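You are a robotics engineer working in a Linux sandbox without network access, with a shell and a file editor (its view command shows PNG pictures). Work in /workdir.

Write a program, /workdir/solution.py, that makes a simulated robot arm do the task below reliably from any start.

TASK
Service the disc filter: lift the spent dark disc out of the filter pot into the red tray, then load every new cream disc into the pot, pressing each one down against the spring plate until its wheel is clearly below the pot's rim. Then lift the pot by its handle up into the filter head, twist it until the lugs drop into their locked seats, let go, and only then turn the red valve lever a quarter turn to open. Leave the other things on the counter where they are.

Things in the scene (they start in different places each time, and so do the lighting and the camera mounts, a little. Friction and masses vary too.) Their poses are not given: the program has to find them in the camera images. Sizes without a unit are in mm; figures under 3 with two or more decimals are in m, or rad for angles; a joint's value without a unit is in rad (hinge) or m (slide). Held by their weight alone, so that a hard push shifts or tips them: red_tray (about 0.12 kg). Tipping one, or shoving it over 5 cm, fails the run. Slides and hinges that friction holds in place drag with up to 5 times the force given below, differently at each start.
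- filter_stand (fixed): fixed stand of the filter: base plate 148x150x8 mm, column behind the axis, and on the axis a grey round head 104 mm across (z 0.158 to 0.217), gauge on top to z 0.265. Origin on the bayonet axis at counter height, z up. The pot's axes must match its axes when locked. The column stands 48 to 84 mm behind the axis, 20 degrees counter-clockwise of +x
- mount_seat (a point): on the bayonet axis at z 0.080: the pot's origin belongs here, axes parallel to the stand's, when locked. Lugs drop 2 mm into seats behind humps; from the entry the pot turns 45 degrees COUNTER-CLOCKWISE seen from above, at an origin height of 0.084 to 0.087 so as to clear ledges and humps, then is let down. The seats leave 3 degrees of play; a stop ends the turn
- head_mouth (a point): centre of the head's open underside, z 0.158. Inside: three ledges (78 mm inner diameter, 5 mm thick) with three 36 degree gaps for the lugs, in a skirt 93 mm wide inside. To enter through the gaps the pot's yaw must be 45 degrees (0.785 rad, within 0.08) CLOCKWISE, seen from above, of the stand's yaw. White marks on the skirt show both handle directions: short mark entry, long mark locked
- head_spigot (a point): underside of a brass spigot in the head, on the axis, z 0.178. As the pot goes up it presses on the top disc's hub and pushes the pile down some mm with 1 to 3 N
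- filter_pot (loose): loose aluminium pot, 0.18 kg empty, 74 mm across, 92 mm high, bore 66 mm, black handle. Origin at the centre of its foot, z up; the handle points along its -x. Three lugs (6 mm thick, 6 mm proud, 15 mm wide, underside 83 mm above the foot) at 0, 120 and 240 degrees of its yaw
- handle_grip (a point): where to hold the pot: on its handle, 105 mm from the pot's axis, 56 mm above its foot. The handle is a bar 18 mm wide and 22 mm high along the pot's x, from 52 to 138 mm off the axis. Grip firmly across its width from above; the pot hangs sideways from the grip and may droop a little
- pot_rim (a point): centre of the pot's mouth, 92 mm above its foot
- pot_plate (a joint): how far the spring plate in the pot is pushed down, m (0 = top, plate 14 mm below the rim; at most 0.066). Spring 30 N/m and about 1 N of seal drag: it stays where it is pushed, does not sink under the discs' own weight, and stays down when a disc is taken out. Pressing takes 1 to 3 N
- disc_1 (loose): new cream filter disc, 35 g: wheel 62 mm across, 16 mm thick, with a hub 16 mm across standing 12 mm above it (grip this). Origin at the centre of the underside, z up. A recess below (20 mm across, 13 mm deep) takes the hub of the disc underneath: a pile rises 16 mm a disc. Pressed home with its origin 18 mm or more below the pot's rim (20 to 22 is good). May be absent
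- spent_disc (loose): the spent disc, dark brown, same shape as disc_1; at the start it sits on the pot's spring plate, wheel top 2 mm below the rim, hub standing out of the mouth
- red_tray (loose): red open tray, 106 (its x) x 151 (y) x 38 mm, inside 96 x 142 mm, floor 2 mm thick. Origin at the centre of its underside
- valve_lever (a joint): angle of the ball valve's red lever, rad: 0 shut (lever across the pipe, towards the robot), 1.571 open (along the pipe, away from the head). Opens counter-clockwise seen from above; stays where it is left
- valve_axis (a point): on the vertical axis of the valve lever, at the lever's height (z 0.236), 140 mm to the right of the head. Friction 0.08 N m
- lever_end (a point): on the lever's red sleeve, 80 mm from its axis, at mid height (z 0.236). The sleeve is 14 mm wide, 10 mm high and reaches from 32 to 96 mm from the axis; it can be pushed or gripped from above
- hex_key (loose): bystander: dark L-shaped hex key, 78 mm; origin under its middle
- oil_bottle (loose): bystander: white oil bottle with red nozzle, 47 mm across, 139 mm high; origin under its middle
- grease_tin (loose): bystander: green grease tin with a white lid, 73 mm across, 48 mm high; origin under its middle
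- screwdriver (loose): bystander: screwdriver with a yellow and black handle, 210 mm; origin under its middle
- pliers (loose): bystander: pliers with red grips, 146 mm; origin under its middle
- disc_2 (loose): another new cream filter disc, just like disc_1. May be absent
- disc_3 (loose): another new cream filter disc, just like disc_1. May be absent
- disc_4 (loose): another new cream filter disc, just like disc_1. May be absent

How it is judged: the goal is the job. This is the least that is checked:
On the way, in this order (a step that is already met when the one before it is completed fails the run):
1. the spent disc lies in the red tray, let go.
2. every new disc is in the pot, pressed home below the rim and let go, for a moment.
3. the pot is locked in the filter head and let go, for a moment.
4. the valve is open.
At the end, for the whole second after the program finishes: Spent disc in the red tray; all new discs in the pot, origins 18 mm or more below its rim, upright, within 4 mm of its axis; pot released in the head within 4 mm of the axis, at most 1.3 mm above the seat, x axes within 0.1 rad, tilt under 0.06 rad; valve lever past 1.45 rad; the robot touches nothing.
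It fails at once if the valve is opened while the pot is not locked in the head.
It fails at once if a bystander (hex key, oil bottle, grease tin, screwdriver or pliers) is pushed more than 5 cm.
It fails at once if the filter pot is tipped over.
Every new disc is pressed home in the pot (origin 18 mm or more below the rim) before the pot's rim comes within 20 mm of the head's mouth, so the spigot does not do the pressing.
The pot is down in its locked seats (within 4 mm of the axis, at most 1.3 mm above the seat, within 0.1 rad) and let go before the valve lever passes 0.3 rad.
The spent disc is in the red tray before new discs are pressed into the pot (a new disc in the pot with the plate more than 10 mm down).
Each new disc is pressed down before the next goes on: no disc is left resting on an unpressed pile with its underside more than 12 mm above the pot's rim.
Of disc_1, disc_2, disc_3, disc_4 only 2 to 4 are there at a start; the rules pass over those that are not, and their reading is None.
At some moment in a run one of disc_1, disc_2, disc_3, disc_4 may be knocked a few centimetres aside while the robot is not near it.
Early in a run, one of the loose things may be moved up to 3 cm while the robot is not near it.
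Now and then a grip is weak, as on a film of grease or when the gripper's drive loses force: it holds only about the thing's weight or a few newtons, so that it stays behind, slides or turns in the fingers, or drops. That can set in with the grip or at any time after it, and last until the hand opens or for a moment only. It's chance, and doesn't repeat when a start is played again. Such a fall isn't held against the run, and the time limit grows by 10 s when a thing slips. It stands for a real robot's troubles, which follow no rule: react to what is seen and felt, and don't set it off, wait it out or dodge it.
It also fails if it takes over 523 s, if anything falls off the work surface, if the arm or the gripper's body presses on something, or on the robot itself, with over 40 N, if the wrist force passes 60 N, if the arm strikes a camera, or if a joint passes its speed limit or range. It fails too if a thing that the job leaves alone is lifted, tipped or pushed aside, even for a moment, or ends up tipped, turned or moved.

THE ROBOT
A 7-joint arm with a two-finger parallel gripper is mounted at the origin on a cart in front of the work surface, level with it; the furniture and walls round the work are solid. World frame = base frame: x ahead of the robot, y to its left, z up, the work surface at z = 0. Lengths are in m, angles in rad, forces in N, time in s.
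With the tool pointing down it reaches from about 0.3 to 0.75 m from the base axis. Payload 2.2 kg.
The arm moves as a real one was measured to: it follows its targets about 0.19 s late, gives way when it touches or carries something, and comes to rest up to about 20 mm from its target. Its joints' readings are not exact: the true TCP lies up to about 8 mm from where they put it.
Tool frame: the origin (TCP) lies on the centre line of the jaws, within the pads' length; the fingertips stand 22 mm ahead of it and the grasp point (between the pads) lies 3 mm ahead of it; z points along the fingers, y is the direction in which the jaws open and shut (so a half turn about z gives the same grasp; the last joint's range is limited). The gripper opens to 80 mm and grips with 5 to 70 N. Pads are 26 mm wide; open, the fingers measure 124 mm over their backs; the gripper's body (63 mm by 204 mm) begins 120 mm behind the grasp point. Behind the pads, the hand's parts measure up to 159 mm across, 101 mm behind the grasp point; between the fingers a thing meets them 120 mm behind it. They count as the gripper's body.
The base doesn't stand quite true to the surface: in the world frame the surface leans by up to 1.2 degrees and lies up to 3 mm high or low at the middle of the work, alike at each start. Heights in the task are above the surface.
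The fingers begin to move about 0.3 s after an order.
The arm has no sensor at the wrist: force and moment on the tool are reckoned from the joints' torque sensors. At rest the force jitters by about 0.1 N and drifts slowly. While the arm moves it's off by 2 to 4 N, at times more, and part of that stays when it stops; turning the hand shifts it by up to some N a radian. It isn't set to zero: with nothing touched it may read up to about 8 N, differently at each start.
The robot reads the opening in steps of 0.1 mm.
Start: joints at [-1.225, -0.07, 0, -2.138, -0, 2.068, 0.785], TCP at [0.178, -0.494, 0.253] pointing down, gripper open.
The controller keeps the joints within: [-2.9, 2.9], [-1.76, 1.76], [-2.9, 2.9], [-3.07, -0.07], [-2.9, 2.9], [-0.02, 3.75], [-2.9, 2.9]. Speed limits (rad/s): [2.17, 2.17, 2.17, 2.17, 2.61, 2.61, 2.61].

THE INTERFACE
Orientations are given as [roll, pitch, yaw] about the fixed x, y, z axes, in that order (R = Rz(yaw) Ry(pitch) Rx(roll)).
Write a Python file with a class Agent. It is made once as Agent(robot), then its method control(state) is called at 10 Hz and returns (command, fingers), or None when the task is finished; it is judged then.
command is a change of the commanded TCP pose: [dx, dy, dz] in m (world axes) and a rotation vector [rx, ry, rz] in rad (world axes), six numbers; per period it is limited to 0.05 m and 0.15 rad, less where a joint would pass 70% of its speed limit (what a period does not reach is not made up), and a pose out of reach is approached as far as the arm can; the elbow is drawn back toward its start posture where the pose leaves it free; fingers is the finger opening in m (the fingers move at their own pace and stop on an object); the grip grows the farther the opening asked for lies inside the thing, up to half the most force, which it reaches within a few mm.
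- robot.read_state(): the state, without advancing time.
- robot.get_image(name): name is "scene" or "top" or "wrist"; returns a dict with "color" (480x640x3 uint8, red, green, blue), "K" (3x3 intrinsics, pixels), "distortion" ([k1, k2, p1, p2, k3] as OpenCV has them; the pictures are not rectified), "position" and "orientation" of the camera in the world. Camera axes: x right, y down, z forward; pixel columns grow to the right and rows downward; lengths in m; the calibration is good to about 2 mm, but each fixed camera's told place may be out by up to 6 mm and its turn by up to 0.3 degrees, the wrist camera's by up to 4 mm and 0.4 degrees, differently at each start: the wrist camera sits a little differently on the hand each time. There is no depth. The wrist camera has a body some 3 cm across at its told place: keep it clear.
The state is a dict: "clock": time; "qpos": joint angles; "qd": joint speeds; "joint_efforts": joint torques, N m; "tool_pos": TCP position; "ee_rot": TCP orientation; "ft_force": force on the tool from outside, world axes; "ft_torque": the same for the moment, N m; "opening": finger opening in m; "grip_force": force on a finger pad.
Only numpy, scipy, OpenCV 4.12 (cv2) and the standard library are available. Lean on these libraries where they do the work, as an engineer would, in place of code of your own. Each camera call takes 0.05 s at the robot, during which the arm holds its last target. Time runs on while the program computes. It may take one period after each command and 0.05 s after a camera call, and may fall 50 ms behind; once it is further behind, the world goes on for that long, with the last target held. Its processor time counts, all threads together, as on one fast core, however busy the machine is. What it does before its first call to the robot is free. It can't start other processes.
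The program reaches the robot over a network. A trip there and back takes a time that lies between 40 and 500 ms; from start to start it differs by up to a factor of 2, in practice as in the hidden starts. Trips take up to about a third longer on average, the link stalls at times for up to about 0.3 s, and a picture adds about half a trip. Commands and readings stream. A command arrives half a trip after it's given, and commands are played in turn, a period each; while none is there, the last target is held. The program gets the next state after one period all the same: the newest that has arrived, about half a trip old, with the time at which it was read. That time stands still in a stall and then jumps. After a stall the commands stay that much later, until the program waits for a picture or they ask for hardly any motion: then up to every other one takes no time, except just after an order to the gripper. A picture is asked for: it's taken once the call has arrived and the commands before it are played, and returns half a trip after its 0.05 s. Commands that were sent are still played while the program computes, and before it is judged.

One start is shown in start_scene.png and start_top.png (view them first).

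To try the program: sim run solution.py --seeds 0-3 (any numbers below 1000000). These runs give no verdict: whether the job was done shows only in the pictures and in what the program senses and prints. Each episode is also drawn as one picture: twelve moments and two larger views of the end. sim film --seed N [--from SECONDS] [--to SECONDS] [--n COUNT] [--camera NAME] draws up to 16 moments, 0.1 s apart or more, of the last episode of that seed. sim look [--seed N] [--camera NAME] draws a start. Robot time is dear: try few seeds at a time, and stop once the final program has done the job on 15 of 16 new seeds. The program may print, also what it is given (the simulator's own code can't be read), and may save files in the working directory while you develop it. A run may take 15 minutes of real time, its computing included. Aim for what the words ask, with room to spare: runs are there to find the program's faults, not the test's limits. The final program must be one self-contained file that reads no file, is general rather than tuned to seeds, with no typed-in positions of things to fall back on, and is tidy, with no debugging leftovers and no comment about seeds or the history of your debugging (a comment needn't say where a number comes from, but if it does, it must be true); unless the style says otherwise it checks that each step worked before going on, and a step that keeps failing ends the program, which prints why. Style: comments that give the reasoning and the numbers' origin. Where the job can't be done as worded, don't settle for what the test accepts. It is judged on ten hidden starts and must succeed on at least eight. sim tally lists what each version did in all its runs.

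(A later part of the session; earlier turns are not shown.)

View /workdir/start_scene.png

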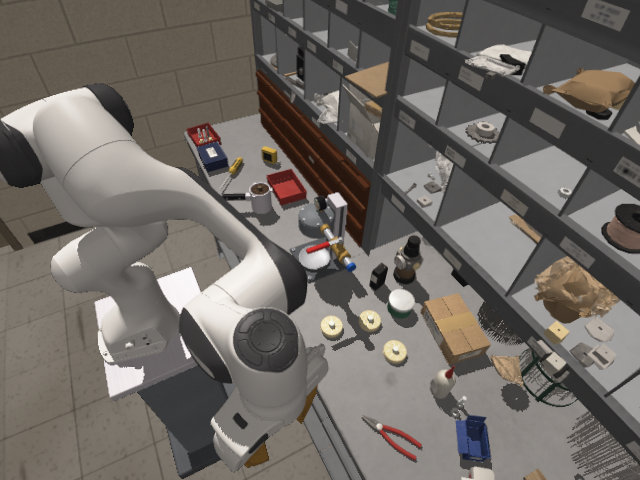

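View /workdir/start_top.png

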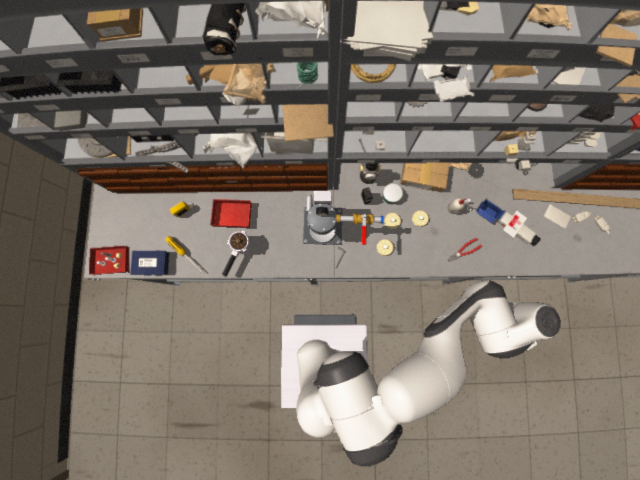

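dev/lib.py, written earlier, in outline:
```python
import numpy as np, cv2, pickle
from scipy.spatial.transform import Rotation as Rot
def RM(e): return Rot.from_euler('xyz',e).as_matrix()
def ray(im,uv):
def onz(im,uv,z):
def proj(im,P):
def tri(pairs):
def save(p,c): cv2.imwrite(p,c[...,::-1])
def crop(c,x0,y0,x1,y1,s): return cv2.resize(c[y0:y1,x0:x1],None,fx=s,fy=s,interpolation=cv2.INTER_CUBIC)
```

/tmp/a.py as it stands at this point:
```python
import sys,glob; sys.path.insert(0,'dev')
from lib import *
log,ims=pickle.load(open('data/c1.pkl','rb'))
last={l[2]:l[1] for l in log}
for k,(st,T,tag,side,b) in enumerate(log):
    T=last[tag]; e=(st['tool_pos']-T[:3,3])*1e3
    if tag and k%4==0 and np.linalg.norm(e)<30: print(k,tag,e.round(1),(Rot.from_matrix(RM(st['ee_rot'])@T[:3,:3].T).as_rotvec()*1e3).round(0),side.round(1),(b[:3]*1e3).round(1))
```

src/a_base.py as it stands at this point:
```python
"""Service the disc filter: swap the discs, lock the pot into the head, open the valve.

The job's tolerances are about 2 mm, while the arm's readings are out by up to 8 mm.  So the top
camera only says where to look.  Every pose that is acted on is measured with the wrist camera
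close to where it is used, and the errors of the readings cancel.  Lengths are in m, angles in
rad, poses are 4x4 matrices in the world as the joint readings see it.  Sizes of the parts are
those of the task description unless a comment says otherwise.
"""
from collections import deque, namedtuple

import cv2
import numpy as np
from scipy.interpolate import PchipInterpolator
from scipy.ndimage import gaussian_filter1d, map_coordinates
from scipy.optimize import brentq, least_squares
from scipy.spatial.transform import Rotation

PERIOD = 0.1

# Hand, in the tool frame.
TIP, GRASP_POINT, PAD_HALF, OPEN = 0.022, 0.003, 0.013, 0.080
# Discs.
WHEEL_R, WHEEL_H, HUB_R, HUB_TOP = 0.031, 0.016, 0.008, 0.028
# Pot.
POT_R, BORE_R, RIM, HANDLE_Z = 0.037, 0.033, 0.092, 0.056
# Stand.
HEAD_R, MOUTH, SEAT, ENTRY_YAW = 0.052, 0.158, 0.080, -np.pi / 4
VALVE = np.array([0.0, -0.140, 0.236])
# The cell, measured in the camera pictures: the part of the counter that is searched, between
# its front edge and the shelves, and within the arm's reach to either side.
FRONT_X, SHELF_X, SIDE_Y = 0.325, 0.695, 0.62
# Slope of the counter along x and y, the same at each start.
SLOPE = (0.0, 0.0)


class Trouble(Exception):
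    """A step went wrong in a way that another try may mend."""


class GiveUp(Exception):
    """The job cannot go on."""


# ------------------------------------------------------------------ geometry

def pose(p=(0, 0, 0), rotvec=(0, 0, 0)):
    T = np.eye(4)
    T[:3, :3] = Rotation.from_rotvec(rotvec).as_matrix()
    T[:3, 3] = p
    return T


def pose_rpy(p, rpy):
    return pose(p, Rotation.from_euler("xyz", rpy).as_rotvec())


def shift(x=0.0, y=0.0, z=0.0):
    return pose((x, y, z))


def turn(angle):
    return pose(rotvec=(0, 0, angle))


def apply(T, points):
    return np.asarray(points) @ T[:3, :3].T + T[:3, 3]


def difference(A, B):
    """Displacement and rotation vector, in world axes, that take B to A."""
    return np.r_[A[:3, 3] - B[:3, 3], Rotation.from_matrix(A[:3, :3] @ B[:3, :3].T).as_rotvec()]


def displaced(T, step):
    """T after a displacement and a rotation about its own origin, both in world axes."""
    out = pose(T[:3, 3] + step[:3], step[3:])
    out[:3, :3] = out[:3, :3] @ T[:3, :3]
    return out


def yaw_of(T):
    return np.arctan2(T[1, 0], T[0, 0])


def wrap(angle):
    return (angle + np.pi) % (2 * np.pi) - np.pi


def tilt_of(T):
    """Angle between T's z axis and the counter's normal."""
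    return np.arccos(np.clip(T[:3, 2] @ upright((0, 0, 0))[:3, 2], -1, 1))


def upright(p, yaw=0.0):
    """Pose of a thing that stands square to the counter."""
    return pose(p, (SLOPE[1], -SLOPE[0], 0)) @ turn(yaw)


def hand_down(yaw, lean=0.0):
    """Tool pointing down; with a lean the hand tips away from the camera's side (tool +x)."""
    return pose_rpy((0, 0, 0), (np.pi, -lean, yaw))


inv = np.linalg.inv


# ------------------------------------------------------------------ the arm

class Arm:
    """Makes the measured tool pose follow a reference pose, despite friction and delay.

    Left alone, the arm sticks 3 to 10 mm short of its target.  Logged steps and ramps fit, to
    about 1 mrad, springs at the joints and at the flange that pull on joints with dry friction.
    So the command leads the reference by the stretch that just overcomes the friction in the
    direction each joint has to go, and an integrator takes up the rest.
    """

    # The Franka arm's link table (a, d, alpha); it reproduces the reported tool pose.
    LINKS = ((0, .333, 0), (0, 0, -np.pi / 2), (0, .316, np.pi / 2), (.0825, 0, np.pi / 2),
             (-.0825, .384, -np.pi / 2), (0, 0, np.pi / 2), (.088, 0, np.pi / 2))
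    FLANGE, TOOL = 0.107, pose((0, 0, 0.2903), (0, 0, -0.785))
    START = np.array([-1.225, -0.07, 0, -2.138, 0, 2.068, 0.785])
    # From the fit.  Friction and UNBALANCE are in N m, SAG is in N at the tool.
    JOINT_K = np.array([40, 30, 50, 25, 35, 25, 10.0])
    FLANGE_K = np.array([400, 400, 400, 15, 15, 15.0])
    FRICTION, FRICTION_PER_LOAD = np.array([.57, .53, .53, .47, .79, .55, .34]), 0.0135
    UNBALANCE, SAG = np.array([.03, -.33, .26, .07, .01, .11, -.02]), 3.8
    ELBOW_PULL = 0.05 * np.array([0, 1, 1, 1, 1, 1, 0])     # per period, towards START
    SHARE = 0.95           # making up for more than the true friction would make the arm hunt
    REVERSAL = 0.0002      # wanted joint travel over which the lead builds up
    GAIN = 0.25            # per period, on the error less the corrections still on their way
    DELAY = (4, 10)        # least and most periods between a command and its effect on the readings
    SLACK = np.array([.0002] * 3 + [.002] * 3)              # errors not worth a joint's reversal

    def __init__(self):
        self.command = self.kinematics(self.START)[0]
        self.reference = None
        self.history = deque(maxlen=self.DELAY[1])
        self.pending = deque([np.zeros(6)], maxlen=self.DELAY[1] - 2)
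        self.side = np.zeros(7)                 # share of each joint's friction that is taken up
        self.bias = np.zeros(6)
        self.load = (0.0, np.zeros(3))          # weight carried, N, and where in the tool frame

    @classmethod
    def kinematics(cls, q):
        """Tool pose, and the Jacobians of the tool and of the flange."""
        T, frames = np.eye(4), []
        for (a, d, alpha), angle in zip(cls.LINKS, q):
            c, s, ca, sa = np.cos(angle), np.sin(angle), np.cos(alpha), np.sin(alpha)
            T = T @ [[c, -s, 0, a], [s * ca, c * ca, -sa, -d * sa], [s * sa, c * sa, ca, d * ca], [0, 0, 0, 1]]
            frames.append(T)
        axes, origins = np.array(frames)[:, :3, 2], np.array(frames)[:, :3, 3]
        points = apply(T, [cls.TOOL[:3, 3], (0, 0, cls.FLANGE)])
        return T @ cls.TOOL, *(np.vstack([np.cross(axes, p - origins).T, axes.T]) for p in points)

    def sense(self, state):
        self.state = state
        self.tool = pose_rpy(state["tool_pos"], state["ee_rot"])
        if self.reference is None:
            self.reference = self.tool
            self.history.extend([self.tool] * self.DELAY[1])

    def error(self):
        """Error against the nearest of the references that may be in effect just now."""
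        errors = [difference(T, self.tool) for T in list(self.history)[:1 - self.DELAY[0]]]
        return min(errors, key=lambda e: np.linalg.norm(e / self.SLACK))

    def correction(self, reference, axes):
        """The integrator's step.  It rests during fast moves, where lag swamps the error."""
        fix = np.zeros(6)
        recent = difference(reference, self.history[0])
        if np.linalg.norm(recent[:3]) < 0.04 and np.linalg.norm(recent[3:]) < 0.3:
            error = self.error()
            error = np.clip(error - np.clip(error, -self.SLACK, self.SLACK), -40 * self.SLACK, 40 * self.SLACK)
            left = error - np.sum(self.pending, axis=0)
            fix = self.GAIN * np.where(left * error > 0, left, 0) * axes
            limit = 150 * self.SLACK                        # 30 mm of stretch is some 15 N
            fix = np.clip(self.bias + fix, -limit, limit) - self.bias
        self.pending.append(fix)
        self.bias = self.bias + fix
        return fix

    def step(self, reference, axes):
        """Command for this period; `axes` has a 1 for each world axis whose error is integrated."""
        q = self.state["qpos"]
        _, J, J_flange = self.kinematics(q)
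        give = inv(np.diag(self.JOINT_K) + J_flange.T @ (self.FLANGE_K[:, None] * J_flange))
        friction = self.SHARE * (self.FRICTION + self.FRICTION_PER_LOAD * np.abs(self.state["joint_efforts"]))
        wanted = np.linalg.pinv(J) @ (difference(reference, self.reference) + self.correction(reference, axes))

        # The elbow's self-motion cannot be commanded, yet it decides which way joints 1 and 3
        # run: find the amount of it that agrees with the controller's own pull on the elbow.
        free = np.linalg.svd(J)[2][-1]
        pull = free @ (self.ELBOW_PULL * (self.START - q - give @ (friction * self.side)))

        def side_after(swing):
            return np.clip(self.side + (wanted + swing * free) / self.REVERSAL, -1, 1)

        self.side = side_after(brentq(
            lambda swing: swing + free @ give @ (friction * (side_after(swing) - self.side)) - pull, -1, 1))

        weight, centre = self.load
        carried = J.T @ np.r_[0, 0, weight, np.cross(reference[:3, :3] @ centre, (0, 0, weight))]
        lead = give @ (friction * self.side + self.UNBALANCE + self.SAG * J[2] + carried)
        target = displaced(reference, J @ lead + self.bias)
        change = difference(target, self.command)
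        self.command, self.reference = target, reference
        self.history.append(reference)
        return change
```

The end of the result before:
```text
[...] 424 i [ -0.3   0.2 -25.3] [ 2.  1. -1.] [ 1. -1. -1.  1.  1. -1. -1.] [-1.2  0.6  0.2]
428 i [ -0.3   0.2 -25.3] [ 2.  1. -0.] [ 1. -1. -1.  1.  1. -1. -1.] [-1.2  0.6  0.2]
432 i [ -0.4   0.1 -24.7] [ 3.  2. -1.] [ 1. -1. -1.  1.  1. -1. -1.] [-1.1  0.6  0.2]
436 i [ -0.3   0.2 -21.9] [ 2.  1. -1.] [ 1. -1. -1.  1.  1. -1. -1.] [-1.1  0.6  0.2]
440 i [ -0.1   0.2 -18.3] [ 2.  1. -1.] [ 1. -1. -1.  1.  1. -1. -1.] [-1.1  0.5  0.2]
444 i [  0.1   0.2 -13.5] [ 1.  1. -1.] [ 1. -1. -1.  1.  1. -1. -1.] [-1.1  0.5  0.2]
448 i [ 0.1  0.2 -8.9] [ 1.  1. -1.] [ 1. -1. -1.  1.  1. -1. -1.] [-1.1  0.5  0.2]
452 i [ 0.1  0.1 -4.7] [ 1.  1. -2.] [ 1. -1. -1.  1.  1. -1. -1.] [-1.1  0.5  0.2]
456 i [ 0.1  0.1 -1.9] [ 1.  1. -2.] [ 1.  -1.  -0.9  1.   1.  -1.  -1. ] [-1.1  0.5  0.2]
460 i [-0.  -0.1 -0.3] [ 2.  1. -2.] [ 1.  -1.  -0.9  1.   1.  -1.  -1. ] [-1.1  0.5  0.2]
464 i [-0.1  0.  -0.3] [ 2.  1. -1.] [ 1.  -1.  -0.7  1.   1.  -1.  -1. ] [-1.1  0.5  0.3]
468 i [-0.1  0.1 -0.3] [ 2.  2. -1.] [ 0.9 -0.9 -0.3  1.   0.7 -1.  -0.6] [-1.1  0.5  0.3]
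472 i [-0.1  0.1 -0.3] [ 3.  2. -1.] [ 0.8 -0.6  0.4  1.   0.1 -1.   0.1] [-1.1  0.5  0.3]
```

```bash
cd /workdir; sed -i 's/np.linalg.norm(recent\[:3\]) < 0.04 and np.linalg.norm(recent\[3:\]) < 0.3/np.linalg.norm(recent[:3]) < 0.016 and np.linalg.norm(recent[3:]) < 0.15/' src/a_base.py
cat > src/b_vision.py <<'E'

# ------------------------------------------------------------------ pictures

class View:
    """One picture with its camera pose."""

    def __init__(self, shot):
        self.rgb = shot["color"].astype(np.float32)
        self.K, self.distortion = np.asarray(shot["K"], float), np.asarray(shot["distortion"], float)
        self.camera = pose_rpy(shot["position"], shot["orientation"])
        self.tool = None                                    # wrist pictures only
        self.free = np.ones(self.rgb.shape[:2], np.uint8)   # 0 where the fingers are in the way

    def project(self, points):
        """Pixels of world points.  The lens model folds back far outside the picture: clip there."""
        local = apply(inv(self.camera), points)
        rays = np.clip(local[:, :2] / np.maximum(local[:, 2:], 0.02), -1.1, 1.1)
        rays = np.c_[rays, np.ones(len(rays))]
        return cv2.projectPoints(rays, np.zeros(3), np.zeros(3), self.K, self.distortion)[0].reshape(-1, 2)

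    def on_plane(self, pixels, z):
        """World points at height z that are seen at the given pixels."""
        rays = cv2.undistortPoints(np.asarray(pixels, float).reshape(-1, 1, 2), self.K, self.distortion)
        rays = np.c_[rays.reshape(-1, 2), np.ones(len(rays))] @ self.camera[:3, :3].T
        eye = self.camera[:3, 3]
        return eye + rays * (z - eye[2]) / rays[:, 2:]

    def sees(self, pixels, margin=3):
        height, width = self.free.shape
        inside = np.all((pixels >= margin) & (pixels < [width - margin, height - margin]), axis=1)
        u, v = np.where(inside[:, None], pixels, 0).astype(int).T
        return inside & (self.free[v, u] > 0)

    def colours(self, points):
        """White-balanced colours at those of the world points that are in sight."""
        pixels = self.project(points)
        u, v = pixels[self.sees(pixels)].round().astype(int).T
        return self.balanced[v, u]

    def hide(self, points, grow=0):
        """Marks the convex hull of the points as hiding whatever lies behind it."""
        hull = cv2.convexHull(self.project(points).round().astype(np.int32))
        cv2.fillConvexPoly(self.free, hull, 0)
        cv2.polylines(self.free, [hull], True, 0, 2 * grow + 1)

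    @cached_property
    def balanced(self):
        """The picture with the grey counter, which fills most of it, scaled to (1, 1, 1)."""
        pixels = self.rgb[::8, ::8].reshape(-1, 3)
        grey = pixels[(np.ptp(pixels, axis=1) < 0.27 * pixels.max(axis=1)) & (pixels[:, 1] > 70)]
        return cv2.GaussianBlur(self.rgb, (0, 0), 0.7) / np.percentile(grey, 65, axis=0).astype(np.float32)

    @cached_property
    def channels(self):
        """The pictures that outlines are sought in, by name."""
        red, green, blue = np.moveaxis(self.balanced, 2, 0)
        # Cream is told from grey by its lack of blue, in light and shade alike.  Strong light
        # bleaches it to white, so being clearly brighter than the counter counts too.
        cream = np.maximum((green - blue) / (green + 0.05) / 0.2, (green - 1.08) / 0.15)
        return {"green": green, "blue": blue, "cream": 0.5 * np.clip(cream, 0, 1),
                "red": np.clip(red - green, 0, None)}


# ------------------------------------------------------------------ outlines of the parts
# An outline is a list of Edges in the part's frame.  Tangents run counter-clockwise, seen from
# the camera, round the side that is meant; sign is +1 if that side is the brighter one in the
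# channel, -1 if it is the darker one, and 0 if that depends on the light.

Edges = namedtuple("Edges", "points tangents channel sign")


def around(radius, z, angles):
    return np.c_[radius * np.cos(angles), radius * np.sin(angles), z + 0 * angles]


def circle(count):
    return np.linspace(-np.pi, np.pi, count, endpoint=False)


def arc(radius, z, angles, channel, sign, centre=(0, 0, 0)):
    return Edges(around(radius, z, angles) + centre, around(1.0, 0, angles + np.pi / 2), channel, sign)


def line(a, b, count, channel, sign):
    along = np.subtract(b, a) / np.linalg.norm(np.subtract(b, a))
    return Edges(np.linspace(a, b, count), np.tile(along, (count, 1)), channel, sign)


def faces(eye, radius, angles):
    """Where the wall of an upright cylinder faces the eye."""
    return eye[0] * np.cos(angles) + eye[1] * np.sin(angles) > radius


def bar_sides(x0, x1, y, half_width, low, high, eye, count, channel, sign):
    """The two long sides of a bar along x: the foot of a side that is seen, else its top."""
    edges = []
    for side in (1, -1):
        edge = y + side * half_width
        z = low if side * (eye[1] - edge) > 0 else high
        edges.append(line(*[(x, edge, z) for x in (x1, x0)[::side]], count, channel, sign))
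    return edges


def finger_corners(opening, side):
    """A fingertip as the camera sees it: a point up its back, the near and the far corner of the
    tip, and a point up its pad.  The back's slope and the 0.4 mm by which the blurred outline
    stands proud were measured in the pictures."""
    x, y = PAD_HALF + 0.0003, side * (opening / 2 - 0.0002)
    return np.array([(x, y + side * 0.0155, TIP - 0.029), (x, y, TIP), (-x, y, TIP), (-x, y, TIP - 0.05)])


def finger_outline(opening, _eye):
    edges = []
    for side in (1, -1):
        corners = finger_corners(opening, side)[::side]
        edges += [line(0.88 * a + 0.12 * b, 0.12 * a + 0.88 * b, 14, "blue", -1)
                  for a, b in zip(corners, corners[1:])]
    return edges


def disc_outline(eye, channel="cream", sign=1):
    """Silhouette of the wheel, whose edges are bevelled by about 1 mm."""
    angles = circle(90)
    z = np.where(faces(eye, WHEEL_R, angles), 0.001, WHEEL_H - 0.001)
    return [arc(WHEEL_R - 0.0002, z, angles, channel, sign)]


def spent_outline(eye):
    return disc_outline(eye, "blue", -1)


def rim_outline(_eye):
    """The bare aluminium of the rim is bluer than anything in or round the pot."""
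    return [arc(POT_R - 0.0002, RIM, circle(72), "blue", 1), arc(BORE_R - 0.0002, RIM, circle(72), "blue", -1)]


def handle_outline(eye):
    """The handle's corners are rounded, so its silhouette lies only 8 mm above or below its middle."""
    return bar_sides(-0.132, -0.056, 0, 0.009, HANDLE_Z - 0.008, HANDLE_Z + 0.008, eye, 24, "green", -1)


def pot_outline(eye):
    edges = rim_outline(eye) + handle_outline(eye)
    for angle in circle(3) + np.pi:
        lug = apply(turn(angle), [(.038, -.0075, .089), (.042, -.0075, .089), (.043, -.006, .089),
                                  (.043, .006, .089), (.042, .0075, .089), (.038, .0075, .089)])
        edges += [line(a, b, count, "blue", 1) for a, b, count in zip(lug[::2], lug[1::2], (2, 5, 2))]
    return edges


def lever_outline(eye):
    """The lever's red sleeve, in a frame on the valve's axis; shut, it points along -x."""
    low, high = -0.004, 0.004
    tip = low if eye[0] < -0.096 else high
    return bar_sides(-0.092, -0.036, 0, 0.007, low, high, eye, 16, "red", 1) + [
        line((-0.096, 0.004, tip), (-0.096, -0.004, tip), 4, "red", 1),
        line((-0.032, -0.004, 0.005), (-0.032, 0.004, 0.005), 4, "red", 1)]


def head_outline(eye):
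    """Silhouette of the head's front half; the column, gauge and pipe confuse the back."""
    angles = np.radians(np.linspace(75, 250, 80))
    return [arc(HEAD_R - 0.0002, np.where(faces(eye, HEAD_R, angles), MOUTH, 0.203), angles, "green", 0)]


def stand_outline(eye):
    return head_outline(eye) + [e._replace(points=e.points + VALVE) for e in lever_outline(eye - VALVE)]


# ------------------------------------------------------------------ fitting outlines to pictures

Fit = namedtuple("Fit", "pose support count")    # share of `count` points in sight that lie on an edge


def visible_edges(view, outline, T):
    """The outline's points that are in sight, their pixels and outward normals, and what to seek."""
    edges = outline(apply(inv(T), view.camera[:3, 3]))
    points, tangents = np.vstack([e.points for e in edges]), np.vstack([e.tangents for e in edges])
    channel = np.concatenate([[e.channel] * len(e.points) for e in edges])
    sign = np.concatenate([[e.sign] * len(e.points) for e in edges])
    pixels = view.project(apply(T, points))
    along = view.project(apply(T, points + 1e-4 * tangents)) - pixels
    normals = np.c_[-along[:, 1], along[:, 0]] / (np.linalg.norm(along, axis=1, keepdims=True) + 1e-12)
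    seen = view.sees(pixels)
    return points[seen], pixels[seen], normals[seen], channel[seen], sign[seen]


def strength(drop, sign):
    """Rates a drop in brightness per pixel from 0 to 1, so that faint edges in shade count too."""
    drop = np.where(sign == 0, np.abs(drop), np.maximum(drop * sign, 0))
    return drop / (drop + 0.025)


def nearest_edges(view, pixels, normals, channel, sign, reach):
    """For each point, the offset along its normal of the best edge within reach, and its strength."""
    offsets = np.arange(-reach - 1.5, reach + 1.51, 0.25)
    along = np.c_[normals[:, 1], -normals[:, 0]]
    samples = (pixels[:, None, None] + offsets[:, None, None] * normals[:, None, None]
               + np.array([-1.5, 0, 1.5])[:, None] * along[:, None, None])
    profile = np.zeros((len(pixels), len(offsets)))
    for name in set(channel):
        part = samples[channel == name]
        profile[channel == name] = map_coordinates(view.channels[name], [part[..., 1], part[..., 0]],
                                                   order=1, mode="nearest").mean(axis=2)
    rating = strength(-4 * gaussian_filter1d(profile, 2, axis=1, order=1, mode="nearest"), sign[:, None])
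    peak = (rating >= np.roll(rating, 1, axis=1)) & (rating > np.roll(rating, -1, axis=1)) & (np.abs(offsets) <= reach)
    best = np.argmax(peak * rating * np.exp(-0.5 * (offsets / reach) ** 2), axis=1)
    found = (peak * rating)[np.arange(len(best)), best]
    return offsets[best], np.where(found > 0.25, found, 0)


def slide_search(view, outline, T, distance):
    """T moved sideways, by up to `distance`, to where the outline best lies on edges, and the score."""
    points, pixels, normals, channel, sign = visible_edges(view, outline, T)
    if len(points) < 12:
        return T, 0.0
    centre = apply(T, points).mean(axis=0)
    reach = int(distance * view.K[0, 0] / np.linalg.norm(centre - view.camera[:3, 3])) + 1
    slopes = {name: [cv2.copyMakeBorder(-cv2.Sobel(view.channels[name], cv2.CV_32F, *d, scale=1 / 8) * view.free,
                                        *[reach + 1] * 4, cv2.BORDER_CONSTANT) for d in ((1, 0), (0, 1))]
              for name in set(channel)}
    score = 0
    for (u, v), normal, name, s in list(zip(pixels.round().astype(int) + 1, normals, channel, sign))[::2]:
        du, dv = (slope[v:v + 2 * reach + 1, u:u + 2 * reach + 1] for slope in slopes[name])
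        score = score + strength(du * float(normal[0]) + dv * float(normal[1]), s)
    _, best, _, place = cv2.minMaxLoc(cv2.GaussianBlur(score, (0, 0), 1.0))
    moved = view.on_plane(view.project([centre])[0] + place - reach, centre[2])[0]
    return shift(*(moved - centre)) @ T, 2 * best / len(points)


def fit(views, outline, T, spread, prior=None, reaches=(5, 3, 2, 1.5)):
    """Refines pose T so that the outline lies on edges in all views.

    `spread` holds the standard deviations of the six ways, in the part's own axes, in which it
    may differ from `prior` (T unless given).  Shadows give false edges, hence the robust loss.
    """
    prior = T if prior is None else prior
    spread = np.maximum(spread, 1e-6)
    x = difference(inv(prior) @ T, np.eye(4)) / spread * (spread > 1e-6)

    def placed(x):
        return prior @ pose(*np.split(x * spread, 2))

    def misses(x):
        return np.concatenate([np.sum((view.project(apply(placed(x), points)) - targets) * normals, axis=1)
                               for view, points, targets, normals, _ in matches])

    for reach in reaches:
        matches = []
        for view in views:
            points, pixels, normals, channel, sign = visible_edges(view, outline, placed(x))
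            if len(points):
                offsets, weights = nearest_edges(view, pixels, normals, channel, sign, reach)
                matches.append((view, points, pixels + offsets[:, None] * normals, normals, weights))
        if not matches:
            return Fit(T, 0.0, 0)
        weights = np.concatenate([m[4] for m in matches])
        scale = reach / 3           # Cauchy's loss on the pixels, a plain square on the prior

        def residuals(x):
            miss = misses(x) / scale
            return np.r_[weights * np.sign(miss) * np.sqrt(np.log1p(miss ** 2)) * scale, x]

        x = least_squares(residuals, x, method="lm", ftol=1e-3, xtol=1e-3, max_nfev=50).x
    return Fit(placed(x), np.mean((weights > 0) & (np.abs(misses(x)) < 1.0)), len(weights))


def spread(along=0.0, up=0.0, tilt=0.0, yaw=0.0):
    return np.array([along, along, up, tilt, tilt, yaw])


def handle_yaw(view, pot):
    """The pot's pose turned about its axis to where its black handle is."""
    def darkness(T):
        middle, beside = (view.colours(apply(T, [(x, s * y, HANDLE_Z + 0.008) for s in (1, -1)
                                                 for x in np.linspace(-0.125, -0.06, 8)])) for y in (0.004, 0.018))
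        if min(len(middle), len(beside)) < 5:
            return -np.inf
        return np.log(np.median(beside.max(axis=1)) / (np.percentile(middle.max(axis=1), 80) + 0.02))
    turns = circle(120)
    dark = np.array([darkness(pot @ turn(a)) for a in turns])
    if dark.max() < 0.4:
        return pot
    best = turns[np.argmax(dark)]
    near = (dark > 0.7 * dark.max()) & (np.abs(wrap(turns - best)) < 0.2)
    return pot @ turn(best + wrap(turns[near] - best).mean())


# ------------------------------------------------------------------ the top camera

class CounterMap:
    """The top picture resampled onto a level plane at height z, in cells of 2 mm."""

    CELL = 0.002

    def __init__(self, view, z):
        self.z = z
        x, y = np.meshgrid(np.arange(FRONT_X - 0.03, SHELF_X + 0.02, self.CELL),
                           np.arange(-SIDE_Y, SIDE_Y, self.CELL), indexing="ij")
        self.points = np.dstack([x, y, np.full_like(x, z)])
        pixels = view.project(self.points.reshape(-1, 3)).reshape(*x.shape, 2).astype(np.float32)
        rgb = cv2.remap(view.rgb, pixels, None, cv2.INTER_LINEAR) + 1
        self.red, self.green, self.blue = np.moveaxis(rgb / np.median(rgb, axis=(0, 1)), 2, 0)

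    def rectangles(self, mask):
        """Centre, length, width, direction of the length, and how full it is, of each blob."""
        for contour in cv2.findContours(mask.astype(np.uint8), cv2.RETR_EXTERNAL, cv2.CHAIN_APPROX_NONE)[0]:
            (column, row), (a, b), _ = cv2.minAreaRect(contour)
            if min(a, b) >= 2:
                m = cv2.moments(contour)
                yield (self.points[0, 0] + (row * self.CELL, column * self.CELL, 0),
                       max(a, b) * self.CELL, min(a, b) * self.CELL,
                       0.5 * np.arctan2(2 * m["mu11"], m["mu02"] - m["mu20"]), m["m00"] / (a * b))

    def red_rectangles(self):
        return self.rectangles((self.red > 1.7 * self.green) & (self.red > 0.5))

    def ring(self, image, radius, count=16):
        """The image as seen from each cell at `count` points on a circle round it."""
        offsets = (around(radius, 0, circle(count))[:, :2] / self.CELL).round().astype(int)
        return np.array([np.roll(image, -offset, axis=(0, 1)) for offset in offsets])

    def peaks(self, score, least):
        """Places of the score's separate maxima, best first."""
        score, found = cv2.GaussianBlur(score.astype(np.float32), (0, 0), 0.8), []
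        while score.max() > least and len(found) < 8:
            column, row = cv2.minMaxLoc(score)[3]
            found.append(self.points[row, column])
            cv2.circle(score, (column, row), int(0.05 / self.CELL), 0, -1)
        return found


def find_tray(top):
    for centre, length, width, _, full in CounterMap(top, 0.03).red_rectangles():
        if 0.125 < length < 0.175 and 0.085 < width < 0.125 and full > 0.7:
            return centre * (1, 1, 0)
    raise Trouble("no red tray in the top picture")


def find_stand(top):
    """The shut lever is the only red bar of its size, and it lies along the stand's x."""
    for centre, length, width, direction, full in CounterMap(top, VALVE[2]).red_rectangles():
        if 0.055 < length < 0.078 and 0.009 < width < 0.024 and full > 0.7 and abs(direction) < 0.6:
            return upright(centre, direction) @ shift(0.064) @ shift(*-VALVE)
    raise Trouble("no shut valve lever in the top picture")


def find_pot(top):
    """The pot with the spent disc in it: a brown round in a bright rim."""
    plane = CounterMap(top, RIM)
    brown = np.float32((plane.red > 1.12 * plane.blue) & (plane.red < 2.2 * plane.blue) & (plane.green < 0.7))
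    step = np.sort(plane.ring(plane.blue, 0.036) - plane.ring(plane.blue, 0.026), axis=0)[3]
    found = plane.peaks(plane.ring(brown, 0.02).mean(axis=0) * step, 0.1)
    if not found:
        raise Trouble("no pot with a spent disc in the top picture")
    return handle_yaw(top, upright(found[0] * (1, 1, 0)))


def find_discs(top):
    """Centres of cream rounds of the wheel's size.  The tin's white lid is too wide to pass, and
    brass and the tools' yellow are too deep a colour."""
    plane = CounterMap(top, WHEEL_H)
    yellow = (plane.green - plane.blue) / plane.green
    pale = np.float32((yellow < 0.42) & (plane.red < 1.15 * plane.green))
    cream = np.clip(np.maximum(yellow / 0.12, (plane.green - 1.06) / 0.12), 0, 1) * pale
    inside = np.minimum(plane.ring(cream, 0.025), plane.ring(cream, 0.016))
    score = (inside * (1 - plane.ring(cream, 0.037))).mean(axis=0)
    return [p * (1, 1, 0) for p in plane.peaks(score, 0.45)]

E
sed -i 's/^from collections import deque, namedtuple/from collections import deque, namedtuple\nfrom functools import cached_property, partial/' src/a_base.py
cat > dev/vis.py <<'E'
import sys,glob,time; sys.path.insert(0,'/workdir/dev')
from lib import *
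exec(open('/workdir/src/a_base.py').read()+open('/workdir/src/b_vision.py').read())
def draw(view,items,box=None,s=2):
    im=cv2.resize((view.rgb*(.6+.4*view.free[...,None])).astype('u1'),None,fx=s,fy=s,interpolation=cv2.INTER_CUBIC); allp=[]
    for outline,T in items:
        P,px,n,ch,sg=visible_edges(view,outline,T)
        if not len(P): continue
        off,w=nearest_edges(view,px,n,ch,sg,1.5); allp.append(px)
        for p,o,ww in zip(px,off,w): cv2.circle(im,tuple(((p+.5)*s-.5).round().astype(int)),1,(0,255,0) if ww>0 and abs(o)<1 else (255,0,255),-1)
    if box:
        c=(np.vstack(allp).min(0)+np.vstack(allp).max(0))/2*s if allp else np.array([320.,240])*s
        im=cv2.getRectSubPix(im,(box,box),tuple(c.round()+.5))
    return im
def sheet(T,n,p='/tmp/a.png'):
    T=list(T)+[T[0]*0]*(-len(T)%n); save(p,np.vstack([np.hstack(T[i:i+n]) for i in range(0,len(T),n)]))
def calib(shot,st):
    v=View(shot); tool=pose_rpy(st['tool_pos'],st['ee_rot']); told=inv(tool)@v.camera; o=partial(finger_outline,min(st['opening'],.08))
    T,_=slide_search(v,o,tool,.008); f=fit([v],o,T,[.004,.004,.004,0,0,.007],prior=tool)
    return told,inv(f.pose)@v.camera,f,v,o
def wview(shot,told,mount,op=.08):
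    v=View(shot); v.tool=v.camera@inv(told); v.camera=v.tool@mount
    for side in (1,-1):
        c=finger_corners(op,side); v.hide(apply(v.tool,np.vstack([c[1:3],c[1]+4.5*(c[0]-c[1]),c[2]+2.2*(c[3]-c[2]),c[1]+[0,0,-.13]])),3)
    return v
E
cat > /tmp/a.py <<'E'
exec(open('dev/vis.py').read())
T=[]
for f in sorted(glob.glob('data/s_*.pkl')):
    st,d=pickle.load(open(f,'rb')); t=time.process_time()
    told,m,ft,v,o=calib(d['wrist'],st); t1=time.process_time()
    top=View(d['top']); S=find_stand(top); P=find_pot(top); D=find_discs(top); tr=find_tray(top)
    print((difference(m,told)*1e3).round(1),'%.2f'%ft.support,'stand',S[:2,3].round(3),'%.2f'%yaw_of(S),'pot',P[:2,3].round(3),'%.2f'%yaw_of(P),'tray',tr[:2].round(3),len(D),np.array(D)[:,:2].round(2).tolist(),'%.2f %.2f'%(t1-t,time.process_time()-t1))
    im=draw(top,[(pot_outline,P),(stand_outline,S)]+[(disc_outline,upright(p)) for p in D],s=2)[340:600,380:920]
    T.append(im)
sheet(T,3)
E
OMP_NUM_THREADS=1 python3 /tmp/a.py
```

View /tmp/a.png

```text
[-1.9 -2.8  4.6  0.  -0.  -2. ] 1.00 stand [0.531 0.083] 0.11 pot [0.431 0.318] -0.97 tray [0.593 0.338] 4 [[0.54, -0.27], [0.45, -0.35], [0.68, -0.27], [0.67, 0.11]] 0.03 0.26
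[-0.8 -0.2  4.9  0.   0.  -6.4] 1.00 stand [0.529 0.027] -0.02 pot [0.427 0.318] -0.76 tray [0.584 0.362] 6 [[0.42, -0.26], [0.42, -0.36], [0.54, -0.27], [0.53, -0.39], [0.67, 0.03], [0.67, -0.25]] 0.03 0.24
[-0.  -1.7  4.  -0.   0.  -0.1] 1.00 stand [0.52  0.051] 0.06 pot [0.439 0.334] -0.97 tray [0.581 0.405] 6 [[0.53, -0.25], [0.42, -0.36], [0.55, -0.36], [0.45, -0.24], [0.66, 0.07], [0.67, -0.27]] 0.03 0.22
[-4.5 -2.3  2.4  0.   0.  -4.3] 1.00 stand [0.495 0.027] -0.11 pot [0.423 0.36 ] -0.76 tray [0.582 0.369] 5 [[0.44, -0.37], [0.42, -0.24], [0.53, -0.39], [0.67, -0.26], [0.61, 0.03]] 0.03 0.24
[ 1.3 -2.8  2.7  0.   0.  -5.2] 1.00 stand [0.492 0.082] -0.09 pot [0.455 0.33 ] -0.50 tray [0.573 0.382] 5 [[0.42, -0.25], [0.53, -0.27], [0.43, -0.37], [0.63, 0.1], [0.65, -0.28]] 0.03 0.22
[-2.1  2.8  6.2 -0.   0.  -0.3] 1.00 stand [0.517 0.008] -0.03 pot [0.441 0.364] -0.13 tray [0.577 0.362] 4 [[0.55, -0.27], [0.53, -0.38], [0.64, 0.01], [0.66, -0.27]] 0.02 0.23
[-3.  -0.5  6.4 -0.   0.  -0.6] 1.00 stand [0.507 0.016] -0.09 pot [0.463 0.354] -0.45 tray [0.591 0.336] 5 [[0.54, -0.26], [0.53, -0.39], [0.45, -0.23], [0.64, 0.01], [0.67, -0.25]] 0.03 0.23
[-1.5 -1.9  6.7 -0.   0.   1.7] 1.00 stand [0.537 0.053] -0.03 pot [0.453 0.29 ] -0.16 tray [0.577 0.385] 6 [[0.42, -0.26], [0.55, -0.27], [0.43, -0.37], [0.56, -0.38], [0.66, -0.29], [0.67, 0.06]] 0.03 0.20
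[ 1.1 -2.1  3.4  0.   0.  -5.4] 1.00 stand [0.525 0.002] 0.07 pot [0.431 0.32 ] -0.39 tray [0.588 0.399] 5 [[0.44, -0.37], [0.54, -0.38], [0.67, -0.29], [0.66, 0.01], [0.56, 0.03]] 0.03 0.22
[ 0.5  1.8  2.1 -0.   0.   1.8] 1.00 stand [0.516 0.005] 0.08 pot [0.441 0.36 ] -0.68 tray [0.587 0.325] 6 [[0.55, -0.28], [0.43, -0.36], [0.54, -0.38], [0.45, -0.25], [0.67, -0.27], [0.65, 0.01]] 0.03 0.21
[-0.1  2.   4.4 -0.   0.   2.6] 1.00 stand [0.501 0.04 ] -0.01 pot [0.443 0.29 ] -0.47 tray [0.576 0.335] 6 [[0.42, -0.24], [0.55, -0.26], [0.43, -0.35], [0.55, -0.37], [0.63, 0.04], [0.65, -0.26]] 0.03 0.23
[ 0.5 -1.7  4.8 -0.   0.   3.6] 1.00 stand [0.534 0.081] 0.06 pot [0.451 0.356] -1.02 tray [0.588 0.335] 6 [[0.42, -0.24], [0.43, -0.34], [0.55, -0.26], [0.55, -0.38], [0.67, 0.11], [0.67, -0.29]] 0.03 0.23
[-1.8 -3.4  5.3  0.   0.  -4. ] 1.00 stand [0.5   0.087] -0.12 pot [0.467 0.362] -0.18 tray [0.582 0.386] 4 [[0.55, -0.38], [0.45, -0.37], [0.63, 0.1], [0.68, -0.25]] 0.02 0.21
[-1.5  0.2  5.  -0.   0.   1.5] 1.00 stand [0.507 0.078] 0.09 pot [0.459 0.32 ] -0.68 tray [0.589 0.367] 6 [[0.43, -0.25], [0.43, -0.36], [0.55, -0.27], [0.53, -0.37], [0.66, -0.27], [0.63, 0.09]] 0.02 0.21
[-1.9 -0.9  5.4 -0.   0.   0.5] 1.00 stand [0.501 0.028] -0.10 pot [0.455 0.286] -0.42 tray [0.584 0.367] 5 [[0.43, -0.37], [0.55, -0.28], [0.46, -0.26], [0.63, 0.02], [0.67, -0.28]] 0.03 0.23
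[-2.4 -0.7  0.7 -0.   0.   3.1] 1.00 stand [0.516 0.028] -0.09 pot [0.457 0.324] -0.52 tray [0.583 0.325] 5 [[0.53, -0.27], [0.45, -0.24], [0.42, -0.36], [0.53, -0.38], [0.66, -0.28]] 0.02 0.21
```

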